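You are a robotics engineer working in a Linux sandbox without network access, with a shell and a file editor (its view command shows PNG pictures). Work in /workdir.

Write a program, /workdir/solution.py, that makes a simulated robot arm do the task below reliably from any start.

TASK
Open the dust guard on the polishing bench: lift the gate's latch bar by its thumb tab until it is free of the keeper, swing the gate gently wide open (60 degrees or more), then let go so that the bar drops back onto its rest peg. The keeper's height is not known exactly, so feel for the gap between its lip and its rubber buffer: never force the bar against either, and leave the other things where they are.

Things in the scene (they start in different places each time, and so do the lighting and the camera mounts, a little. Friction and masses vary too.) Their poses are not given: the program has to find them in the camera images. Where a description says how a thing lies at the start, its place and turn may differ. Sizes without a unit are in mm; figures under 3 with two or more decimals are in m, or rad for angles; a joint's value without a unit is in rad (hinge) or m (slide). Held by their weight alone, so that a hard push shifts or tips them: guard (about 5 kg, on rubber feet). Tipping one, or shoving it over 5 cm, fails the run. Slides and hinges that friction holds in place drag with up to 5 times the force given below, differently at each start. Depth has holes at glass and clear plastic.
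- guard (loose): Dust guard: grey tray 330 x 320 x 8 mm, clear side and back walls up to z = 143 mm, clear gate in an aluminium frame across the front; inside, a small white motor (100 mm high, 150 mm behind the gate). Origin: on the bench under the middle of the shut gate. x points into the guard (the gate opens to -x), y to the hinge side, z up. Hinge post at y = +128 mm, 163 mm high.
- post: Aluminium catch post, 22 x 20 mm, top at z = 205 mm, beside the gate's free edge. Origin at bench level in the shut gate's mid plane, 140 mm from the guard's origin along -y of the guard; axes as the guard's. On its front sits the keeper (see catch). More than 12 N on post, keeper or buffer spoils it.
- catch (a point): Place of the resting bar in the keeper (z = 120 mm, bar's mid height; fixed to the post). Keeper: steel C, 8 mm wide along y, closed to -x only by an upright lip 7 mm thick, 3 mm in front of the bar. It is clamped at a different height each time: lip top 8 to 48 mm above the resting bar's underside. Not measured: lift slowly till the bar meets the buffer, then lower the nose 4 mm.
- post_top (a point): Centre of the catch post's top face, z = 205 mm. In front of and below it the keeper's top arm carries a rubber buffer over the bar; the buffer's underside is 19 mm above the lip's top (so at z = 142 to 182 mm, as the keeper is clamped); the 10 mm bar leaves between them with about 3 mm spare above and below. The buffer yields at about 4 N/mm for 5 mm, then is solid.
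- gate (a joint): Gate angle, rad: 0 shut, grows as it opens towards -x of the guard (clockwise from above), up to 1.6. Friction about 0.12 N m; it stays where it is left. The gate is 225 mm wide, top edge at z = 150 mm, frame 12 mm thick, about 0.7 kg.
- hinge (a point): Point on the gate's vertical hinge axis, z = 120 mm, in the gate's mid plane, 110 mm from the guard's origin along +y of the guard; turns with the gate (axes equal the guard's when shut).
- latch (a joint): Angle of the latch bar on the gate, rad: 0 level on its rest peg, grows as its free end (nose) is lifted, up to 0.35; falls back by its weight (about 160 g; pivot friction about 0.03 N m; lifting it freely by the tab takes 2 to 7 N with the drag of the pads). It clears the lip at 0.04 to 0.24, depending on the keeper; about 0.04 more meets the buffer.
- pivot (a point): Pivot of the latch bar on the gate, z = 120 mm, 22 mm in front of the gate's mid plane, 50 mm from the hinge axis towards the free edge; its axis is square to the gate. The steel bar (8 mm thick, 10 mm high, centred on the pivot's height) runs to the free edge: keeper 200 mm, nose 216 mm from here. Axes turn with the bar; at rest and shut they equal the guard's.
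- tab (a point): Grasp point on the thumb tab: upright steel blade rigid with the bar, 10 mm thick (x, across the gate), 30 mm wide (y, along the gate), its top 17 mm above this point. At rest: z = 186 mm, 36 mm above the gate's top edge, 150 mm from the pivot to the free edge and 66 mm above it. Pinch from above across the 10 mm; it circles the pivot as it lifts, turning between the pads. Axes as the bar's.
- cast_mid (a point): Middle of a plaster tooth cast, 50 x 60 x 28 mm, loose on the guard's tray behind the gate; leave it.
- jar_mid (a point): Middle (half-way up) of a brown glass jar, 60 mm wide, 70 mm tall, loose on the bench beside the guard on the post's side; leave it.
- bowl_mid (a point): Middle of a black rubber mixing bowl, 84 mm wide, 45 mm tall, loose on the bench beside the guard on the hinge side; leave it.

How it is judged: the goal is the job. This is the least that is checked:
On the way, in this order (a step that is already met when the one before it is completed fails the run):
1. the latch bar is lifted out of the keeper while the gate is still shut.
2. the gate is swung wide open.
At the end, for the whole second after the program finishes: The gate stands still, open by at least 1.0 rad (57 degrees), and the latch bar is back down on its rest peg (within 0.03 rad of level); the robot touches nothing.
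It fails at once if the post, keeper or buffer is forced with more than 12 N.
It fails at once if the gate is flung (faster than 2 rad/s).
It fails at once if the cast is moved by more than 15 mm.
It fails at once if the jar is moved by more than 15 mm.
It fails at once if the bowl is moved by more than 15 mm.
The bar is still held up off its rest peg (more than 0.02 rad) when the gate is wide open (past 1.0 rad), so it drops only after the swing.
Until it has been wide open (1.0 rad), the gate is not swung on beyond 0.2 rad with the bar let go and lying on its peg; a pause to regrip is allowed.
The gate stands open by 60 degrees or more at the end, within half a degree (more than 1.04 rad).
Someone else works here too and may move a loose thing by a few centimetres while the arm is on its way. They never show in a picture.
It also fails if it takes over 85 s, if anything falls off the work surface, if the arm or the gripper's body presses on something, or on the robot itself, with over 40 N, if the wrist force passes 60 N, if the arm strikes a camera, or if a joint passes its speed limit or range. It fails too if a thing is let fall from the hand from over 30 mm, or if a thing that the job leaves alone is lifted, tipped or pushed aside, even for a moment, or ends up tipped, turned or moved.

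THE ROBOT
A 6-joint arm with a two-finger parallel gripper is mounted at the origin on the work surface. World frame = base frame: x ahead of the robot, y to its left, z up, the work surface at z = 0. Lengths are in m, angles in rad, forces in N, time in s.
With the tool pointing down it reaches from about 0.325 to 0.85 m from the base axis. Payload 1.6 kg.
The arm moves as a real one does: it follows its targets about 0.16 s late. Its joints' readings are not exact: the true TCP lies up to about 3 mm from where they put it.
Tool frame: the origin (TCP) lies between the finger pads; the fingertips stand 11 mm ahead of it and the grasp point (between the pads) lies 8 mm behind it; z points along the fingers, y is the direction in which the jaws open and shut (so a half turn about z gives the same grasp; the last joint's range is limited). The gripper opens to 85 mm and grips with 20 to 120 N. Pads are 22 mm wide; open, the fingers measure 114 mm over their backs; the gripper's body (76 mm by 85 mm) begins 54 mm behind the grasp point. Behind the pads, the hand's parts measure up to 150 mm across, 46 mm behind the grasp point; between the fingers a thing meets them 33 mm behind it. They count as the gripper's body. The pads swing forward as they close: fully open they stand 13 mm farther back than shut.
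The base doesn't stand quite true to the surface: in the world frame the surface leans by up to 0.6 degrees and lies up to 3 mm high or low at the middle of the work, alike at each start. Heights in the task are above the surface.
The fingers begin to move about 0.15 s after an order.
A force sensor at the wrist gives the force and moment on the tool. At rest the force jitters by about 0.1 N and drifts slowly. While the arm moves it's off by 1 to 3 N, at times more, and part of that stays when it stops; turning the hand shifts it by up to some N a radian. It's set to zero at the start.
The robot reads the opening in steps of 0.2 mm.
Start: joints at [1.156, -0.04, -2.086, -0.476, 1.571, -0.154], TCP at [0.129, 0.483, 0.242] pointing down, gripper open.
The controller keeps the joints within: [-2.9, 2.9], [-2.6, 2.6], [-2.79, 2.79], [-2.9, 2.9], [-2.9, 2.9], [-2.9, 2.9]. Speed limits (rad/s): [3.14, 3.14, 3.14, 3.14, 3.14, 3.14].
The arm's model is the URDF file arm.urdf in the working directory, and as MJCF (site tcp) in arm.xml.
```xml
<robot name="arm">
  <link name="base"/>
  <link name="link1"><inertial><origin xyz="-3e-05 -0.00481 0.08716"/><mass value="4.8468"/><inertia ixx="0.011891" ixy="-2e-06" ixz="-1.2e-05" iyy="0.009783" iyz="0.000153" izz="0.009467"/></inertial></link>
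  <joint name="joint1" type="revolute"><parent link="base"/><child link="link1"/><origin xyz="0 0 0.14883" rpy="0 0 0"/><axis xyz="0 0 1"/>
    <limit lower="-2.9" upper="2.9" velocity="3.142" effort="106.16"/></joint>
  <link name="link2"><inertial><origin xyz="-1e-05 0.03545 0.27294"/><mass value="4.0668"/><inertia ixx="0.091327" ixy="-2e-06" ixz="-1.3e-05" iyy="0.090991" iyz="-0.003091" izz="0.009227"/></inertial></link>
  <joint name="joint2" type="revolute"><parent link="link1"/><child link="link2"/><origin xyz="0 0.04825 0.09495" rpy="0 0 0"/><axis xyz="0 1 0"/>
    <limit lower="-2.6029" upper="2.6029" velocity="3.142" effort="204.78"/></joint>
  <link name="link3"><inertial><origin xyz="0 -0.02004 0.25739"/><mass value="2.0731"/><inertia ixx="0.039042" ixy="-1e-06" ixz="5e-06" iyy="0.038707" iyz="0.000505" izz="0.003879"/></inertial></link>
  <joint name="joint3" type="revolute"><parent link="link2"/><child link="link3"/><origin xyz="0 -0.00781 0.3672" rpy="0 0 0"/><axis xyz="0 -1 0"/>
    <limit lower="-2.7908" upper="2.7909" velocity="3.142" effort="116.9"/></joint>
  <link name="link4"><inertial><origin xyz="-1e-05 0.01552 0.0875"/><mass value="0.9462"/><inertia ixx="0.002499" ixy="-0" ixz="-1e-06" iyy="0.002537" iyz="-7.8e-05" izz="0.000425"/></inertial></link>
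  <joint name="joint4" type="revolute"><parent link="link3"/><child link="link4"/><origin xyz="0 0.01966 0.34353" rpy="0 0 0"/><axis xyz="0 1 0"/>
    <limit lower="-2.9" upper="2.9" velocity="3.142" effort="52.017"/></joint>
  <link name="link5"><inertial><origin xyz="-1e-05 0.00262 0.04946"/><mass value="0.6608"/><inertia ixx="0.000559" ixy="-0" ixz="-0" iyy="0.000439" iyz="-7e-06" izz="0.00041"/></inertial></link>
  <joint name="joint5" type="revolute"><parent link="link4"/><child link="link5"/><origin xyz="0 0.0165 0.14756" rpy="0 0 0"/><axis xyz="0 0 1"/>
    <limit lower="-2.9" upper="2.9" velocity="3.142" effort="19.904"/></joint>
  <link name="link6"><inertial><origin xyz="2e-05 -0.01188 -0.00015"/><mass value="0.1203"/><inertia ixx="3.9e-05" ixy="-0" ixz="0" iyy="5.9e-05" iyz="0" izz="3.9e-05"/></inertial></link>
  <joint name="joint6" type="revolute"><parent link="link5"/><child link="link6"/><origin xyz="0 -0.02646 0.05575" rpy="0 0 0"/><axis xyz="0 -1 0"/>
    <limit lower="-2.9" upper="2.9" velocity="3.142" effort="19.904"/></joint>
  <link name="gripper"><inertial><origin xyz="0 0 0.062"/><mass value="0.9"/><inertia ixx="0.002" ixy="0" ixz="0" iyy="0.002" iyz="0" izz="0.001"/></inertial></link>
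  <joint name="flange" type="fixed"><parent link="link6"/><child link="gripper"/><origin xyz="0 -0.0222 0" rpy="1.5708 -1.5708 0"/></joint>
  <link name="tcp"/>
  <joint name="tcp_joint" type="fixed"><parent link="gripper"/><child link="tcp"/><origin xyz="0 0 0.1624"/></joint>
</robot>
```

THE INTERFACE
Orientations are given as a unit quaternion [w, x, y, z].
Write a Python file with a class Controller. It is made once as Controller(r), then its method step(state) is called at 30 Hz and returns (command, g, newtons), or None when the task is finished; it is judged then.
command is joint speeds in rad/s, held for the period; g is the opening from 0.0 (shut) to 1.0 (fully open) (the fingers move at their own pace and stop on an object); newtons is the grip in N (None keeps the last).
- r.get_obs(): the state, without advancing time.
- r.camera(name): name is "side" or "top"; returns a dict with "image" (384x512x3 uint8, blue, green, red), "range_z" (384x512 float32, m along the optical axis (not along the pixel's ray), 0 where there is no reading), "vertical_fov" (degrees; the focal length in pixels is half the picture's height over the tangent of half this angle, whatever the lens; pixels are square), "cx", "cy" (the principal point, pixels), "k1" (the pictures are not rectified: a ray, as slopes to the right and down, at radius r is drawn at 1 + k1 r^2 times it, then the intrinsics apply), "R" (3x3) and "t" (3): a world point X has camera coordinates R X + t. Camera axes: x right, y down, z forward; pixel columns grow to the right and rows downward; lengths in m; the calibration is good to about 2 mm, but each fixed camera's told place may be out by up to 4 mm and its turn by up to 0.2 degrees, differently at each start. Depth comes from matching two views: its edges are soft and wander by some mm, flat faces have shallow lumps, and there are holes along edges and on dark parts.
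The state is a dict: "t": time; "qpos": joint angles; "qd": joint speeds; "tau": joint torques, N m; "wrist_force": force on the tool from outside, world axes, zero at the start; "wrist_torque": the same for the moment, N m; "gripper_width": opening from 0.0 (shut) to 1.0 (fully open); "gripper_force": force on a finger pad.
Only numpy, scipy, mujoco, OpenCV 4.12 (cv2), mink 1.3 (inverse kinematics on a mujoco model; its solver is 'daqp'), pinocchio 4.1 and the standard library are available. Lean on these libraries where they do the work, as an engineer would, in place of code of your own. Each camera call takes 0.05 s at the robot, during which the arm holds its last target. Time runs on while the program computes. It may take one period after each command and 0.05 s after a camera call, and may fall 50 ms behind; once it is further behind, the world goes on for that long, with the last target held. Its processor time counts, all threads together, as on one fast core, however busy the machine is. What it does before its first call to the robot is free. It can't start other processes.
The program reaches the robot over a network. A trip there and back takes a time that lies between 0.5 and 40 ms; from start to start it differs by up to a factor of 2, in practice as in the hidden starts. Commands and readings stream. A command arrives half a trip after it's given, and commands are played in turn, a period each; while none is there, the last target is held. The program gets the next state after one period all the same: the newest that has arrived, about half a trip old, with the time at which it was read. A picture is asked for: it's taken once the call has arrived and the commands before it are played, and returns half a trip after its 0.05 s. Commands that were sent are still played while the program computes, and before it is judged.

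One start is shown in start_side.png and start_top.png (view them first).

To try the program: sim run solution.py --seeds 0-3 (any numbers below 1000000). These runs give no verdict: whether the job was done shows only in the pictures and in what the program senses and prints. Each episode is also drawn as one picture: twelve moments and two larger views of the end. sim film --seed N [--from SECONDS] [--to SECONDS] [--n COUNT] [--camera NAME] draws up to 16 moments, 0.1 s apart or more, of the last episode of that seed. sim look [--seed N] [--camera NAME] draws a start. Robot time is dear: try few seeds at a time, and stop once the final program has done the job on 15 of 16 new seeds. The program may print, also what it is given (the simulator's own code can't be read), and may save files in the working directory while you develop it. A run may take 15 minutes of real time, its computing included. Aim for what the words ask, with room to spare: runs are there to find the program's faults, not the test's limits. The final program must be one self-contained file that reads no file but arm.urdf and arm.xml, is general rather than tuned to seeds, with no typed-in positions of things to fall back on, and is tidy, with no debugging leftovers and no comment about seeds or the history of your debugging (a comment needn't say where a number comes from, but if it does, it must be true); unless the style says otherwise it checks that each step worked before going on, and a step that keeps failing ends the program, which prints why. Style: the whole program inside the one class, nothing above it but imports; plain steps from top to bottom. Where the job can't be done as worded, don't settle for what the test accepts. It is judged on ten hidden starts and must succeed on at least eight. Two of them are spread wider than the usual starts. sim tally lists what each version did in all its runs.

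```bash
cd /workdir; ls -la; cat arm.xml; sim --help; nproc
```

View /workdir/start_side.png

View /workdir/start_top.png

```text
total 504
drwxr-xr-x  3 agent agent   4096 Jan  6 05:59 .
drwxr-xr-x 23 root  root    4096 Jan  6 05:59 ..
-rw-r--r--  1 agent agent   3058 Jan  1  1970 arm.urdf
-rw-r--r--  1 agent agent   2099 Jan  1  1970 arm.xml
drwxr-xr-x  2 agent agent   4096 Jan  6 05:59 pics
-rw-r--r--  1 agent agent 255972 Jan  1  1970 start_side.png
-rw-r--r--  1 agent agent 233821 Jan  1  1970 start_top.png
<mujoco model="arm">
  <compiler angle="radian" eulerseq="XYZ"/>
  <worldbody>
    <body name="link1" pos="0 0 0.14883" euler="0 0 0">
      <joint name="joint1" axis="0 0 1" range="-2.9 2.9" armature="0.575"/>
      <inertial pos="-3e-05 -0.00481 0.08716" mass="4.8468" fullinertia="0.011891 0.009783 0.009467 -2e-06 -1.2e-05 0.000153"/>
      <body name="link2" pos="0 0.04825 0.09495" euler="0 0 0">
        <joint name="joint2" axis="0 1 0" range="-2.6029 2.6029" armature="0.982"/>
        <inertial pos="-1e-05 0.03545 0.27294" mass="4.0668" fullinertia="0.091327 0.090991 0.009227 -2e-06 -1.3e-05 -0.003091"/>
        <body name="link3" pos="0 -0.00781 0.3672" euler="0 0 0">
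          <joint name="joint3" axis="0 -1 0" range="-2.7908 2.7909" armature="0.412"/>
          <inertial pos="0 -0.02004 0.25739" mass="2.0731" fullinertia="0.039042 0.038707 0.003879 -1e-06 5e-06 0.000505"/>
          <body name="link4" pos="0 0.01966 0.34353" euler="0 0 0">
            <joint name="joint4" axis="0 1 0" range="-2.9 2.9" armature="0.0703"/>
            <inertial pos="-1e-05 0.01552 0.0875" mass="0.9462" fullinertia="0.002499 0.002537 0.000425 -0 -1e-06 -7.8e-05"/>
            <body name="link5" pos="0 0.0165 0.14756" euler="0 0 0">
              <joint name="joint5" axis="0 0 1" range="-2.9 2.9" armature="0.0204"/>
              <inertial pos="-1e-05 0.00262 0.04946" mass="0.6608" fullinertia="0.000559 0.000439 0.00041 -0 -0 -7e-06"/>
              <body name="link6" pos="0 -0.02646 0.05575" euler="0 0 0">
                <joint name="joint6" axis="0 -1 0" range="-2.9 2.9" armature="0.0141"/>
                <inertial pos="2e-05 -0.01188 -0.00015" mass="0.1203" fullinertia="3.9e-05 5.9e-05 3.9e-05 -0 0 0"/>
                <body name="gripper" pos="0 -0.0222 0" euler="1.5708 -1.5708 0">
                  <inertial pos="0 0 0.062" mass="0.9" diaginertia="0.002 0.002 0.001"/>
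                  <site name="tcp" pos="0 0 0.1624"/>
                </body>
              </body>
            </body>
          </body>
        </body>
      </body>
    </body>
  </worldbody>
</mujoco>usage: sim [-h] {run,look,film,tally} ...

positional arguments:
  {run,look,film,tally}

options:
  -h, --help            show this help message and exit
4
```

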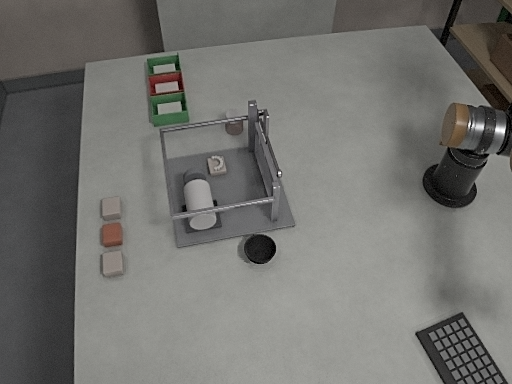

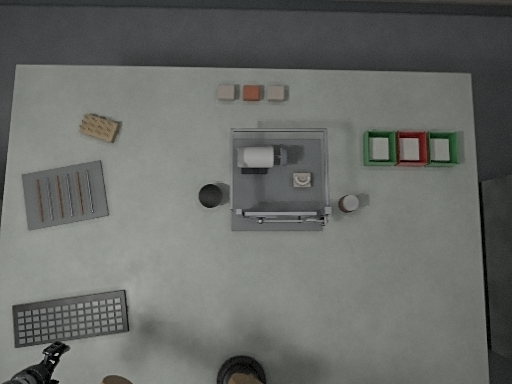

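```bash
cd /workdir; sim run --help; sim look --help; sim film --help; ls pics; mkdir -p dev; cat > dev/grab.py <<'E'
import numpy as np, pickle, time, os
class Controller:
    def __init__(s,r):
        s.r=r; s.n=0
    def step(s,st):
        d={'st':st,'f':[]}
        for i in range(4):
            d['f'].append({c:s.r.camera(c) for c in('top','side')})
        k=0
        name='/workdir/dev/g_%d.pkl'%(time.time_ns())
        pickle.dump(d,open(name,'wb')); print(name, st)
        for c in('top','side'): print({k:v for k,v in d['f'][0][c].items() if k not in('image','range_z')})
        return None
E
sim run dev/grab.py --seeds 0-3
```

```text
usage: sim run [-h] [--seeds SEEDS] [--film] program

positional arguments:
  program

options:
  -h, --help     show this help message and exit
  --seeds SEEDS
  --film
usage: sim look [-h] [--seed SEED] [--camera CAMERA]

options:
  -h, --help       show this help message and exit
  --seed SEED
  --camera CAMERA
usage: sim film [-h] [--seed SEED] [--from START] [--to STOP] [--n N]
                [--camera CAMERA]

options:
  -h, --help       show this help message and exit
  --seed SEED
  --from START
  --to STOP
  --n N
  --camera CAMERA
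seed 0: ran (1.97 s, 0.26 s of it while the program computed)
  peaks (forces smoothed over 0.04 s; joint_speed as a share of its limit): {'wrist_N': 0.01, 'joint_speed': 0.0}
  printed:
    /workdir/dev/g_1799215255172051530.pkl {'t': 0.0, 'qpos': array([ 1.15639622, -0.03977685, -2.08869465, -0.4734106 ,  1.57076463,
           -0.15381037]), 'qd': array([ 0.00103092, -0.00084016, -0.00235805, -0.00073177, -0.00167534,
           -0.00033413]), 'tau': array([-1.57556913e-03, -2.00112318e+01,  1.64859442e+01, -4.28151087e+00,
           -6.10190602e-03,  5.59200115e-03]), 'wrist_force': array([0., 0., 0.]), 'wrist_torque': array([-2.77938275e-05, -3.91068032e-04,  2.36561120e-04]), 'gripper_force': 0.0, 'gripper_width': 0.9988992974238876}
    {'vertical_fov': 56.09364621894183, 'cx': 260.02221521308616, 'cy': 195.5054393197014, 'k1': -0.011976880176858488, 'R': array([[-0.00590918, -0.99994751, -0.00836958],
           [-0.99167851,  0.0069363 , -0.12855205],
           [ 0.12860335,  0.0075403 , -0.99166745]]), 't': array([-0.04813569,  0.63154304,  1.19714838])}
    {'vertical_fov': 46.869807102864, 'cx': 252.61442718007783, 'cy': 183.78559328846018, 'k1': -0.11452026164180937, 'R': array([[-0.9783549 ,  0.20636549,  0.01532881],
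           [ 0.15115676,  0.76327504, -0.62814238],
           [-0.14132701, -0.61222912, -0.77794742]]), 't': array([0.61603879, 0.03179448, 1.3017314 ])}
seed 1: ran (1.87 s, 0.16 s of it while the program computed)
  peaks (forces smoothed over 0.04 s; joint_speed as a share of its limit): {'wrist_N': 0.01, 'joint_speed': 0.0}
  printed:
    /workdir/dev/g_1799215254432054214.pkl {'t': 0.0, 'qpos': array([ 1.15640107, -0.0397724 , -2.08870141, -0.47341543,  1.570766  ,
           -0.15379754]), 'qd': array([-4.27938352e-04,  1.88230901e-04, -2.04689804e-03,  5.84374768e-05,
            2.38422165e-03,  1.50661575e-03]), 'tau': array([ 1.44159597e-03, -2.00294766e+01,  1.64928304e+01, -4.27944463e+00,
            9.27289582e-03,  1.29832305e-02]), 'wrist_force': array([0., 0., 0.]), 'wrist_torque': array([0.0045327 , 0.00302163, 0.00170797]), 'gripper_force': 0.0, 'gripper_width': 0.9988992974238876}
    {'vertical_fov': 56.09364621894183, 'cx': 260.02221521308616, 'cy': 195.5054393197014, 'k1': -0.011976880176858488, 'R': array([[-0.02007967, -0.99971843, -0.01264411],
           [-0.9903037 ,  0.02162616, -0.13722571],
           [ 0.13746052,  0.00976606, -0.9904591 ]]), 't': array([-0.02644887,  0.63082366,  1.21607663])}
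    {'vertical_fov': 46.869807102864, 'cx': 252.61442718007783, 'cy': 183.78559328846018, 'k1': -0.11452026164180937, 'R': array([[-0.96992045,  0.24313618, -0.01179453],
           [ 0.19731249,  0.75689677, -0.62303697],
           [-0.14255559, -0.60662351, -0.78210346]]), 't': array([ 0.60965557, -0.00726576,  1.32319085])}
seed 2: ran (1.96 s, 0.25 s of it while the program computed)
  peaks (forces smoothed over 0.04 s; joint_speed as a share of its limit): {'wrist_N': 0.01, 'joint_speed': 0.0}
  printed:
    /workdir/dev/g_1799215254916912579.pkl {'t': 0.0, 'qpos': array([ 1.1564076 , -0.03977224, -2.08869829, -0.47341106,  1.57076072,
           -0.15379365]), 'qd': array([-0.00069102, -0.00112892,  0.00109614,  0.0009074 ,  0.00136201,
           -0.00188536]), 'tau': array([-1.52558664e-03, -2.00417409e+01,  1.64854005e+01, -4.28178824e+00,
           -4.83942854e-03, -9.99563139e-03]), 'wrist_force': array([0., 0., 0.]), 'wrist_torque': array([-6.95821009e-05,  6.58502407e-04,  4.96572353e-04]), 'gripper_force': 0.0, 'gripper_width': 0.9988992974238876}
    {'vertical_fov': 56.09364621894183, 'cx': 260.02221521308616, 'cy': 195.5054393197014, 'k1': -0.011976880176858488, 'R': array([[ 0.01482853, -0.99974855,  0.01682098],
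           [-0.99112107, -0.0169195 , -0.13188156],
           [ 0.132133  , -0.01471602, -0.99112275]]), 't': array([-0.06275886,  0.63261952,  1.22031325])}
    {'vertical_fov': 46.869807102864, 'cx': 252.61442718007783, 'cy': 183.78559328846018, 'k1': -0.11452026164180937, 'R': array([[-0.98198702,  0.18889601,  0.00444946],
           [ 0.14525073,  0.76973672, -0.62161693],
           [-0.12084587, -0.60977347, -0.78330875]]), 't': array([0.63326037, 0.03550451, 1.32733521])}
seed 3: ran (1.93 s, 0.23 s of it while the program computed)
  peaks (forces smoothed over 0.04 s; joint_speed as a share of its limit): {'wrist_N': 0.01, 'joint_speed': 0.0}
  printed:
    /workdir/dev/g_1799215255048144584.pkl {'t': 0.0, 'qpos': array([ 1.15640289, -0.03977311, -2.08870314, -0.47341161,  1.57077252,
           -0.1538001 ]), 'qd': array([-1.03844179e-03,  8.70403787e-04, -1.45330361e-05,  1.32734371e-03,
           -3.33043157e-04, -1.38994123e-03]), 'tau': array([-1.31706161e-02, -2.00623462e+01,  1.64822660e+01, -4.26617880e+00,
            1.72614272e-03, -1.96861508e-03]), 'wrist_force': array([0., 0., 0.]), 'wrist_torque': array([-0.00356834,  0.0005589 ,  0.00272024]), 'gripper_force': 0.0, 'gripper_width': 0.9988992974238876}
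    {'vertical_fov': 56.09364621894183, 'cx': 260.02221521308616, 'cy': 195.5054393197014, 'k1': -0.011976880176858488, 'R': array([[ 0.0232407 , -0.99954317, -0.01932146],
           [-0.99443132, -0.02112604, -0.1032475 ],
           [ 0.10279214,  0.02161341, -0.99446802]]), 't': array([-0.03712452,  0.60991958,  1.23972503])}
    {'vertical_fov': 46.869807102864, 'cx': 252.61442718007783, 'cy': 183.78559328846018, 'k1': -0.11452026164180937, 'R': array([[-0.97935209,  0.20202891,  0.0073345 ],
           [ 0.14919934,  0.74678552, -0.64811337],
           [-0.13641494, -0.63363688, -0.76150854]]), 't': array([0.60337824, 0.05105383, 1.3059931 ])}
4 run
```

```bash
cd /workdir; cat > dev/view.py <<'E'
import numpy as np,pickle,glob,cv2
def cloud(c):
    z=c['range_z'];H,W=z.shape;f=H/2/np.tan(np.radians(c['vertical_fov'])/2)
    u,v=np.meshgrid(np.arange(W),np.arange(H));d=np.stack([(u-c['cx'])/f,(v-c['cy'])/f],-1);s=d.copy()
    for _ in range(8): s=d/(1+c['k1']*(s**2).sum(-1,keepdims=True))
    P=np.concatenate([s*z[...,None],z[...,None]],-1)
    return (P-c['t'])@c['R']
if __name__=='__main__':
  for i,fn in enumerate(sorted(glob.glob('dev/g_*.pkl'))):
    d=pickle.load(open(fn,'rb'));rows=[]
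    for n in('top','side'):
        c=d['f'][0][n];P=cloud(c);h=P[...,2].copy();h[c['range_z']==0]=-1
        X=c['R']@np.array([.62,-.03,.1])+c['t'];f=192/np.tan(np.radians(c['vertical_fov'])/2)
        u,v=int(X[0]/X[2]*f+c['cx']),int(X[1]/X[2]*f+c['cy'])
        col=cv2.applyColorMap(np.clip(h/.22*255,0,255).astype('u1'),cv2.COLORMAP_TURBO);col[h==-1]=0
        sl=np.s_[max(v-90,0):max(v-90,0)+180,u-100:u+100]
        rows.append(np.hstack([cv2.resize(c['image'][sl],None,fx=4,fy=4,interpolation=cv2.INTER_CUBIC),cv2.resize(col[sl],None,fx=4,fy=4,interpolation=0)]))
        z=np.array([k[n]['range_z'] for k in d['f']]);ok=(z>0).all(0);print(n,np.median(z.std(0)[ok]),ok.mean(),(z[0]>0).mean())
    cv2.imwrite('dev/v%d.png'%i,np.vstack(rows))
E
python3 dev/view.py
```

View /workdir/dev/v0.png

View /workdir/dev/v2.png

```text
top 0.0024305102 0.9427591959635416 0.9670461018880209
side 0.0026176726 0.9063313802083334 0.9364674886067709
top 0.0024904597 0.9391377766927084 0.9666544596354166
side 0.0027531646 0.9101206461588541 0.9402567545572916
top 0.0024405306 0.9384104410807291 0.9648996988932291
side 0.0027106635 0.9048919677734375 0.93511962890625
top 0.0023902713 0.9437357584635416 0.9676361083984375
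side 0.0025992005 0.9050649007161459 0.9357808430989584
```

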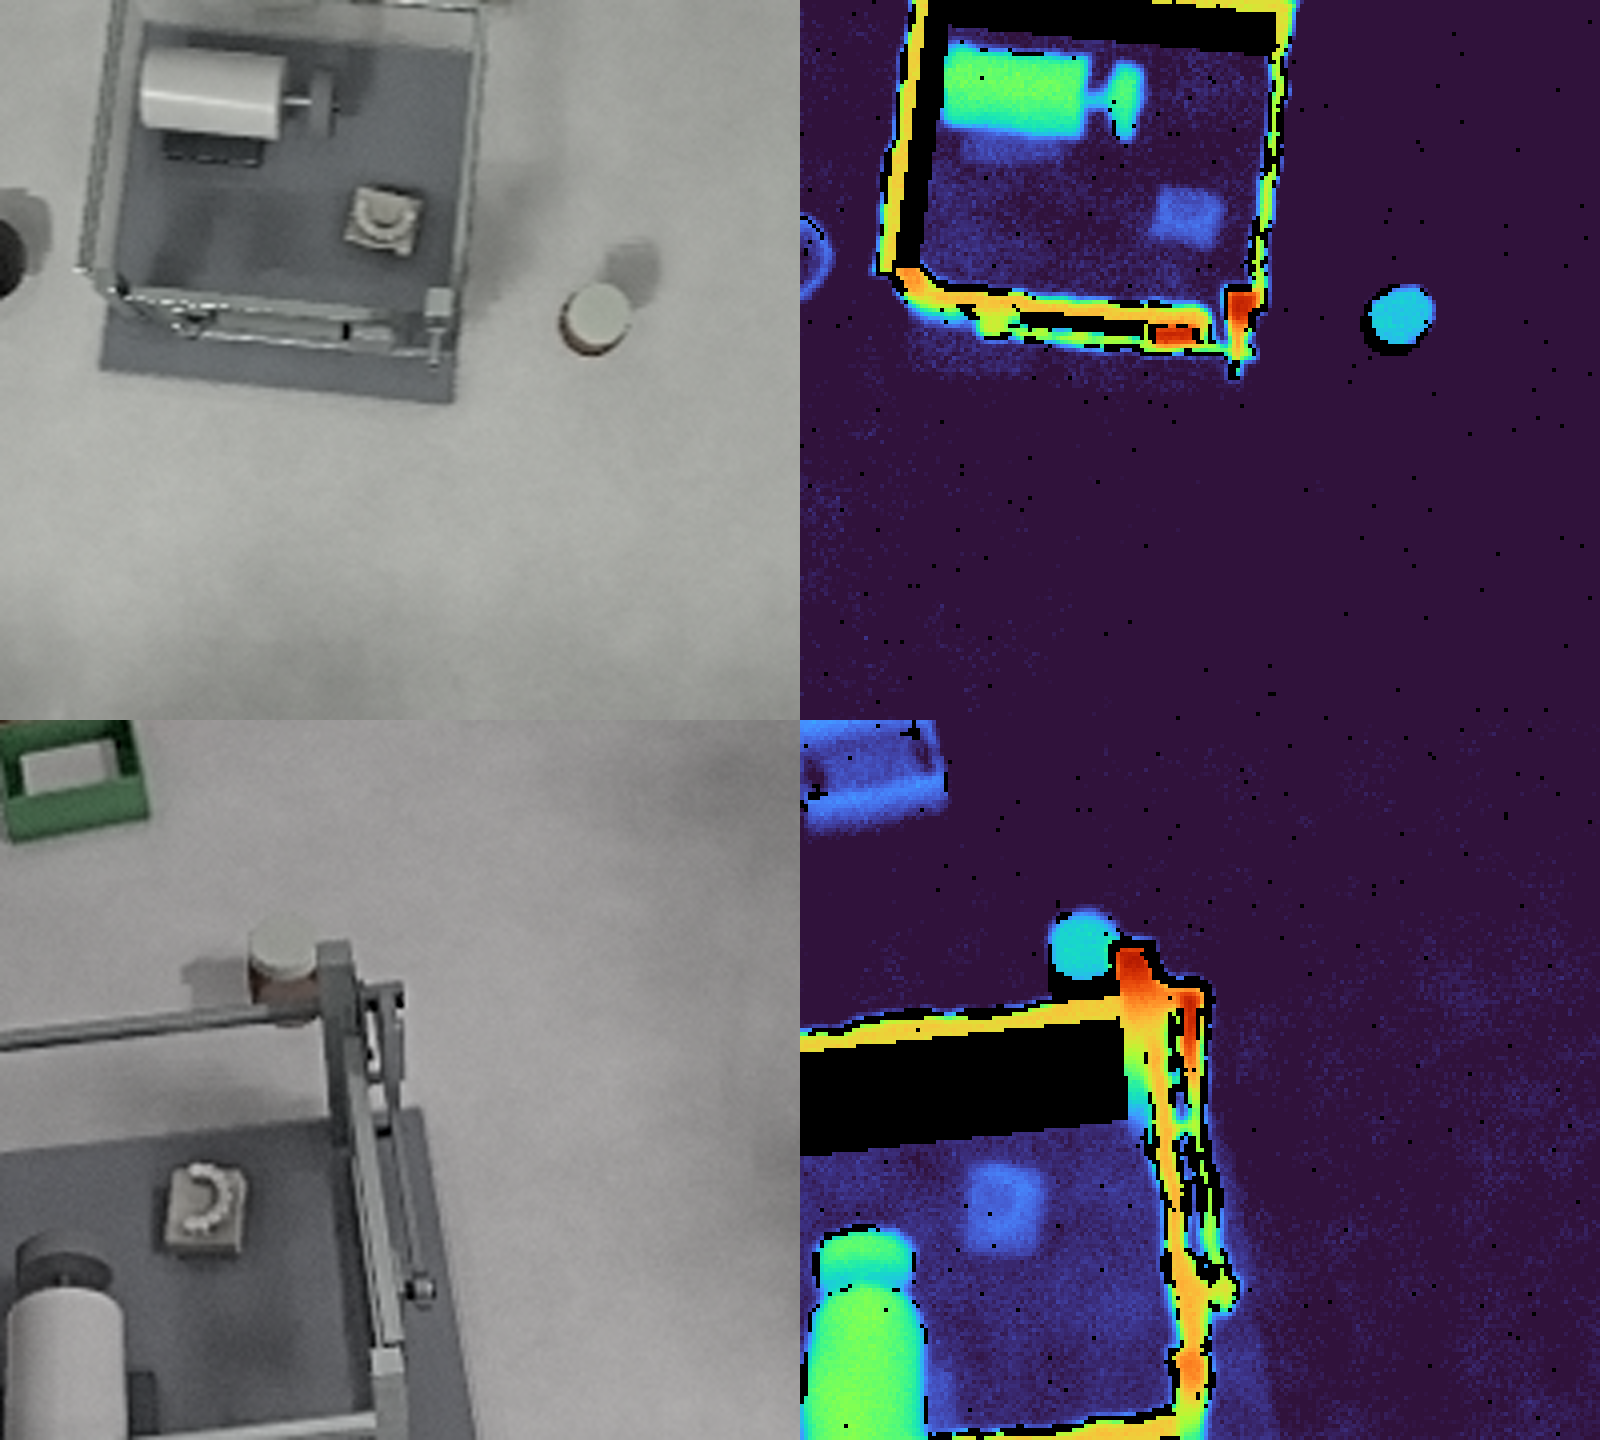

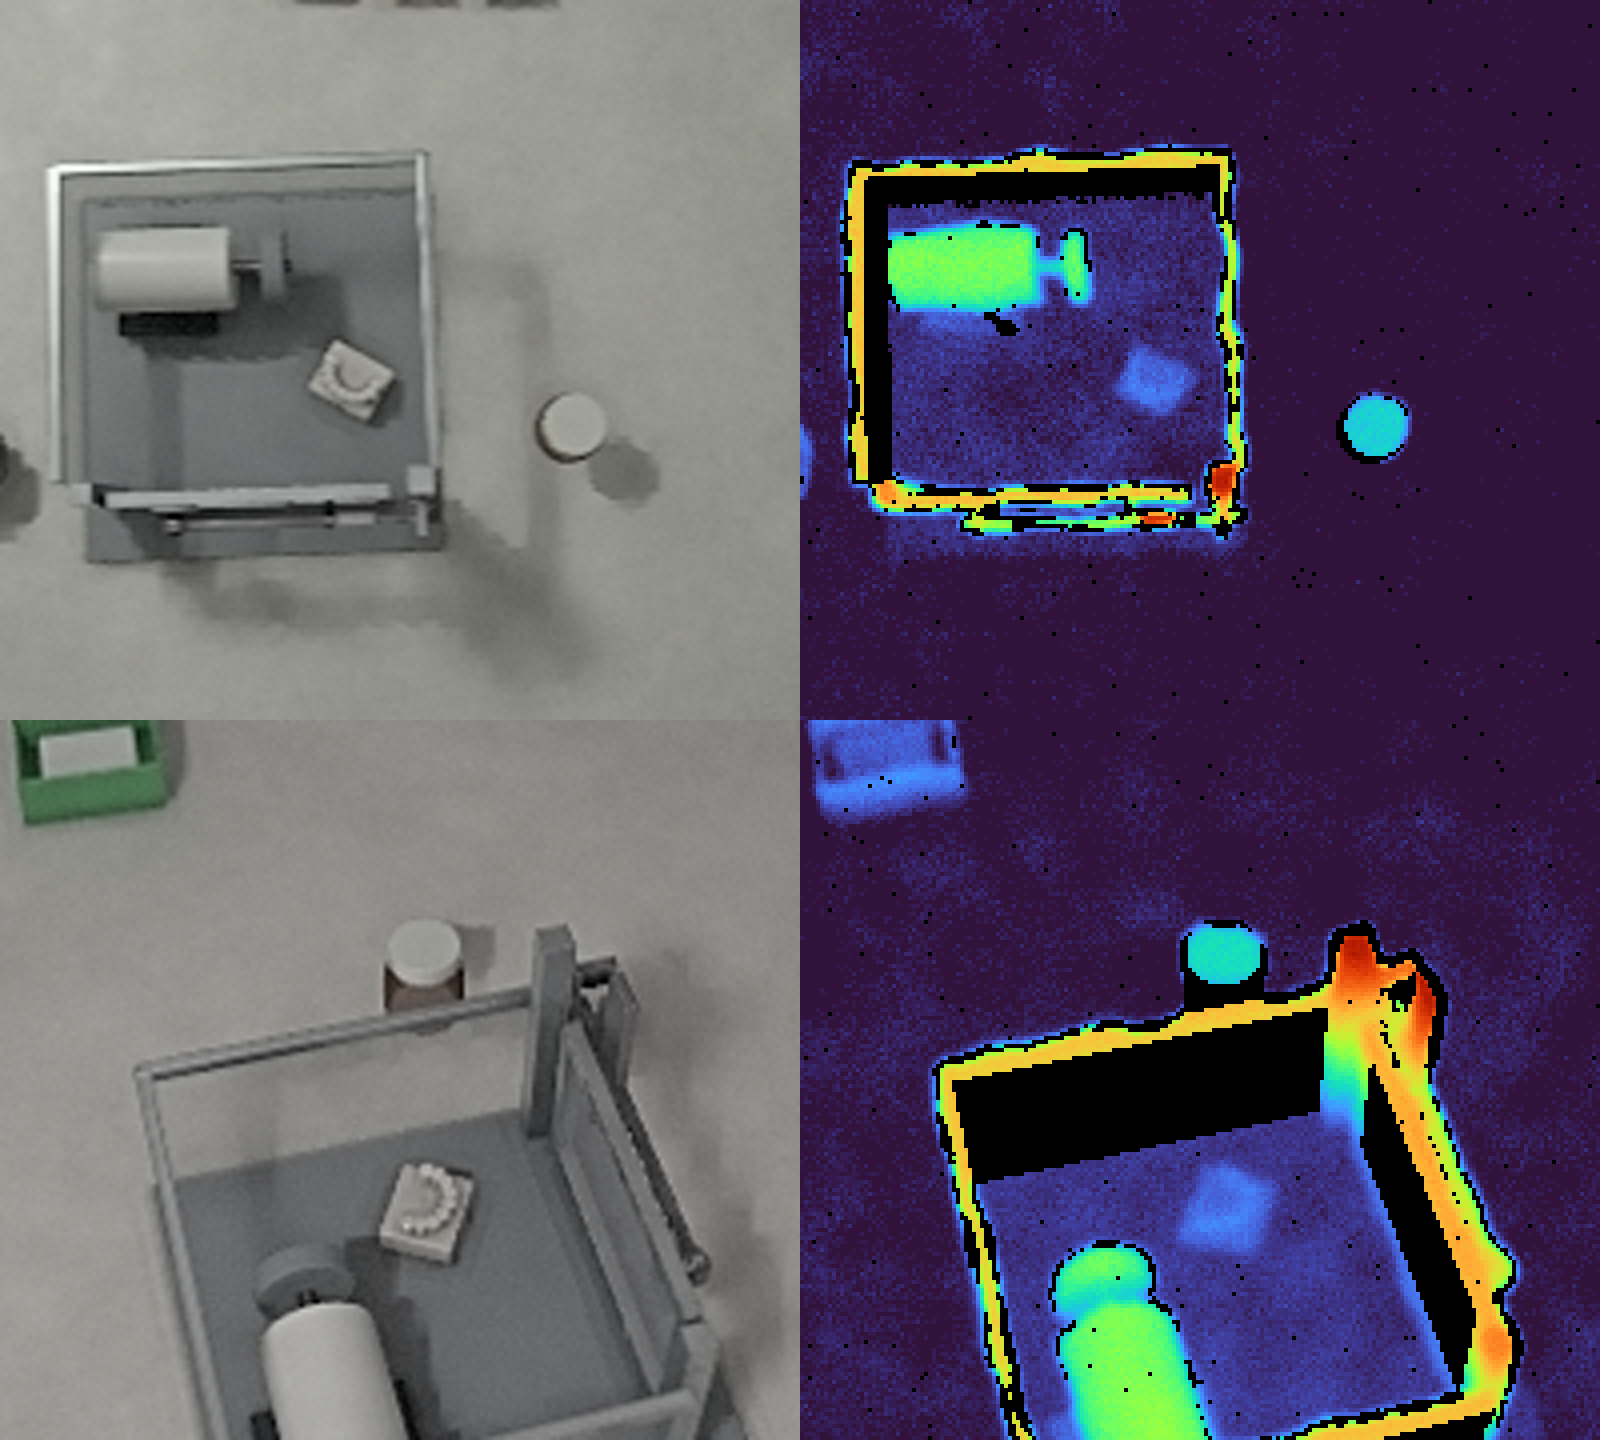

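```bash
cd /workdir; python3 -c "import matplotlib; print(matplotlib.__version__)"; cat > dev/plan.py <<'E'
import numpy as np,pickle,glob,cv2,sys
sys.path.insert(0,'dev');from view import cloud
ims=[]
for i,fn in enumerate(sorted(glob.glob('dev/g_*.pkl'))):
    d=pickle.load(open(fn,'rb'));row=[]
    for n in('top','side'):
        im=np.zeros((500,500,3),'u1')
        P=np.vstack([cloud(f[n])[f[n]['range_z']>0] for f in d['f']])
        T=P[(abs(P[:,2])<.012)&(abs(P[:,0]-.55)<.3)&(abs(P[:,1])<.4)]
        A=np.c_[T[:,:2]-[.55,0],np.ones(len(T))];w=np.ones(len(T),bool)
        for _ in range(5):
            co=np.linalg.lstsq(A[w],T[w,2],rcond=None)[0];w=abs(A@co-T[:,2])<.004
        print(i,n,co)
        P=P[(P[:,2]>.11)&(P[:,2]<.23)];P=P[np.argsort(P[:,2])]
        u=((.25-P[:,1])*1000).astype(int);v=((.95-P[:,0])*1000).astype(int);k=(u>=0)&(u<500)&(v>=0)&(v<500)
        col=cv2.applyColorMap(((P[:,2]-.11)/.11*255).clip(0,255).astype('u1'),cv2.COLORMAP_TURBO)[:,0]
        for a,b,c in zip(u[k],v[k],col[k]): im[b:b+2,a:a+2]=c
        row.append(im)
    ims.append(np.vstack(row))
cv2.imwrite('dev/plan.png',np.hstack(ims))
E
python3 dev/plan.py
```

View /workdir/dev/plan.png

```text
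0 top [ 0.00205634  0.01245493 -0.00579042]
0 side [-1.17532003e-04  8.34280536e-03  2.15333793e-05]
1 top [ 0.00467726  0.01034061 -0.0012439 ]
1 side [ 0.00503187  0.00976954 -0.00210689]
2 top [ 0.00213973  0.00860426 -0.00178231]
2 side [0.00067774 0.00534565 0.00203414]
3 top [3.40840811e-03 9.98958425e-03 3.04631268e-05]
3 side [-0.00339915  0.01058394 -0.00562159]
Traceback (most recent call last):
  File "<string>", line 1, in <module>
    import matplotlib; print(matplotlib.__version__)
    ^^^^^^^^^^^^^^^^^
ModuleNotFoundError: No module named 'matplotlib'
```

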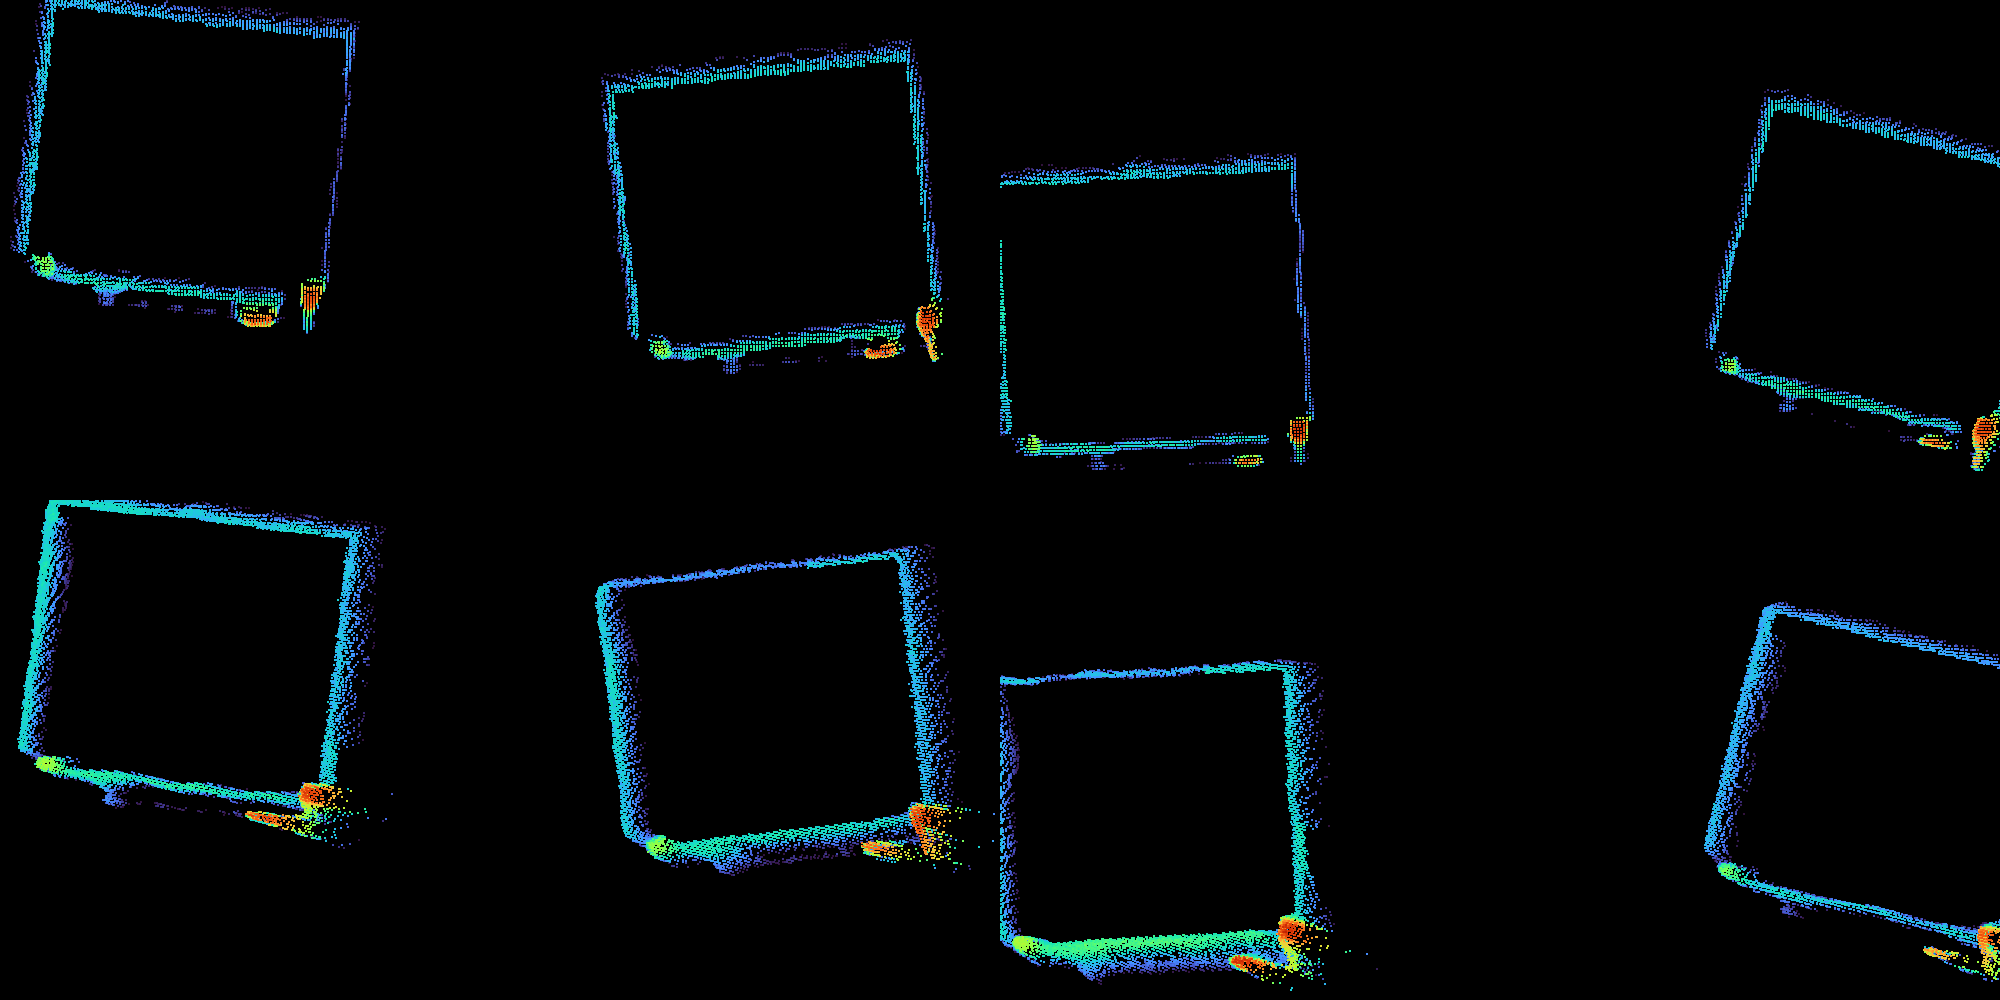

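```bash
cd /workdir; cat > dev/fit.py <<'E'
import numpy as np,pickle,glob,cv2,sys
from scipy.optimize import least_squares
sys.path.insert(0,'dev');from view import cloud
def segs(g): 
    yl,yr,xb=g
    return np.array([[0,.105,0,-.110,.150],[.02,yl,xb,yl,.143],[.02,yr,xb,yr,.143],[xb,yl,xb,yr,.143],[0,.131,0,.125,.163],[.005,-.14,-.005,-.14,.205],[-.022,-.08,-.022,-.1,.203]])
def loc(P,p):
    c,s=np.cos(p[2]),np.sin(p[2]);return (P[:,:2]-p[:2])@np.array([[c,-s],[s,c]])
def off(L,S):
    a=S[:,:2];d=S[:,2:4]-a;t=(((L[:,None]-a)*d).sum(-1)/(d*d).sum(-1)).clip(0,1);return L[:,None]-a-t[...,None]*d
init=[(.67,.07,-.12),(.61,-.045,.1),(.51,.085,.04),(.555,-.105,-.26)]
ims=[]
for i,fn in enumerate(sorted(glob.glob('dev/g_*.pkl'))):
    d=pickle.load(open(fn,'rb'));row=[]
    for n in('top','side'):
        P=np.vstack([cloud(f[n])[f[n]['range_z']>0] for f in d['f']])
        T=P[(abs(P[:,2])<.012)&(abs(P[:,0]-.55)<.3)&(abs(P[:,1])<.4)]
        A=np.c_[T[:,:2],np.ones(len(T))];w=np.ones(len(T),bool)
        for _ in range(5):
            co=np.linalg.lstsq(A[w],T[w,2],rcond=None)[0];w=abs(A@co-T[:,2])<.004
        P[:,2]-=P[:,:2]@co[:2]+co[2]
        P=P[(P[:,2]>.11)&(P[:,2]<.23)]
        p=np.r_[init[i],.152,-.152,.262]
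        for gate in(.03,.02,.012,.012,.012):
            S=segs(p[3:]);D=np.linalg.norm(off(loc(P,p),S),axis=-1);D[abs(P[:,2,None]-S[:,4])>.010]=1
            k=D.argmin(1);m=D.min(1)<gate
            p=least_squares(lambda p:off(loc(P[m],p),segs(p[3:]))[np.arange(m.sum()),k[m]].ravel(),p,loss='soft_l1',f_scale=.004).x
        L=loc(P,p)
        print(i,n,np.round(p*1000,1),np.bincount(k[m]))
        for j in(0,4,5,6): print('    ',j,np.round(1000*np.r_[L[m&(k==j)].mean(0),P[m&(k==j),2].mean()],1),end='')
        print()
E
python3 dev/fit.py
cat > dev/ik.py <<'E'
import mujoco,mink,numpy as np
from scipy.spatial.transform import Rotation as Ro
m=mujoco.MjModel.from_xml_path('arm.xml');c=mink.Configuration(m);q0=np.array([1.156,-0.04,-2.086,-0.476,1.571,-0.154]);c.update(q0)
print(c.get_transform_frame_to_world('tcp','site').as_matrix().round(3))
t=mink.FrameTask('tcp','site',1,1)
for s in(1,-1):
 c.update(q0)
 for x,y,yaw in[(.4,.2,0),(.6,-.1,0),(.8,-.2,0),(.4,0,-1.2),(.3,0,-1.2),(.25,0,-1.2)]:
    R=Ro.from_euler('z',yaw).as_matrix()@np.array([[0,s,0],[s,0,0],[0,0,-1.]])
    t.set_target(mink.SE3.from_rotation_and_translation(mink.SO3.from_matrix(R),np.array([x,y,.18])))
    for _ in range(100): c.integrate_inplace(.3*mink.solve_ik(c,[t],1,'daqp',1e-6),1)
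    print(s,x,y,c.q.round(2))
E
python3 dev/ik.py
```

```text
0 top [ 661.    79.5 -116.   151.8 -149.5  272.6] [708 761  94 886  62  94  89]
     0 [ -0.8   4.3 147.2]     4 [  6.7 125.3 159.9]     5 [   6.7 -139.4  201.3]     6 [-21.3 -91.6 199.4]
0 side [ 666.5   79.  -121.4  152.2 -151.6  268.8] [ 882 2018 1426 1550  155  120   86]
     0 [ -0.8  12.5 145.6]     4 [  4.8 127.1 159.7]     5 [   7.1 -138.2  199.8]     6 [-22.1 -95.3 196.8]
1 top [ 608.4  -37.6  114.4  149.6 -151.5  271.5] [762 493 492 877  64 120  80]
     0 [ -0.8  -5.  147.1]     4 [  5.8 126.2 159.9]     5 [   4.  -139.5  201.1]     6 [-20.  -90.4 199.1]
1 side [ 614.7  -30.3  113.   151.2 -152.   266.5] [1132 1793 1264  355  151  179   47]
     0 [ -0.5  11.3 145.8]     4 [  3.6 125.3 159.2]     5 [   0.7 -139.   200.7]     6 [-21.9 -91.5 196.7]
2 top [ 507.2   91.2   59.8  150.7 -150.   269.2] [356 692  68 753  62  95  11]
     0 [ -0.9  14.6 144.5]     4 [  5.9 125.1 159.2]     5 [   4.4 -139.7  201.4]     6 [-23.4 -85.3 195.8]
2 side [ 508.   100.7   51.4  151.2 -152.2  269.1] [1829 2233 1470  534  194  134   99]
     0 [ -0.7   6.4 147.6]     4 [  5.5 126.9 158.9]     5 [   5.3 -138.9  200.1]     6 [-23.9 -92.  199.1]
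3 top [ 549.3  -96.8 -246.8  145.9 -151.2  270.1] [659 460 719 892  53 120  32]
     0 [ -0.9   6.3 145.6]     4 [  4.5 121.7 160.3]     5 [   5.7 -138.3  200.9]     6 [-19.3 -95.6 196. ]
3 side [ 544.5  -98.6 -243.9  150.6 -154.4  270.4] [ 645 1806  966  886  114  122   20]
     0 [ -0.8   4.3 145.9]     4 [  4.8 127.1 159.4]     5 [   2.5 -138.8  200.9]     6 [-23.4 -95.1 195.8]
[[ 0.258  0.966  0.     0.129]
 [ 0.966 -0.258  0.001  0.483]
 [ 0.001 -0.    -1.     0.243]
 [ 0.     0.     0.     1.   ]]
1 0.4 0.2 [ 0.29 -0.07 -2.34 -0.69  1.57 -1.28]
1 0.6 -0.1 [-0.29  0.33 -1.86 -0.62  1.57 -1.86]
1 0.8 -0.2 [-0.34  0.89 -0.93 -0.25  1.57 -1.91]
1 0.4 0 [-0.19 -0.23 -2.46 -0.66  1.57 -0.56]
1 0.3 0 [-0.26 -0.66 -2.66 -0.43  1.57 -0.63]
1 0.25 0 [-0.31 -0.97 -2.72 -0.17  1.57 -0.68]
-1 0.4 0.2 [ 0.29 -0.07 -2.34 -0.69  1.57  1.86]
-1 0.6 -0.1 [-0.29  0.33 -1.86 -0.62  1.57  1.28]
-1 0.8 -0.2 [-0.34  0.89 -0.93 -0.25  1.57  1.23]
-1 0.4 0 [-0.19 -0.23 -2.46 -0.66  1.57  2.58]
-1 0.3 0 [-0.26 -0.66 -2.66 -0.43  1.57  2.51]
-1 0.25 0 [-0.31 -0.97 -2.72 -0.17  1.57  2.46]
```

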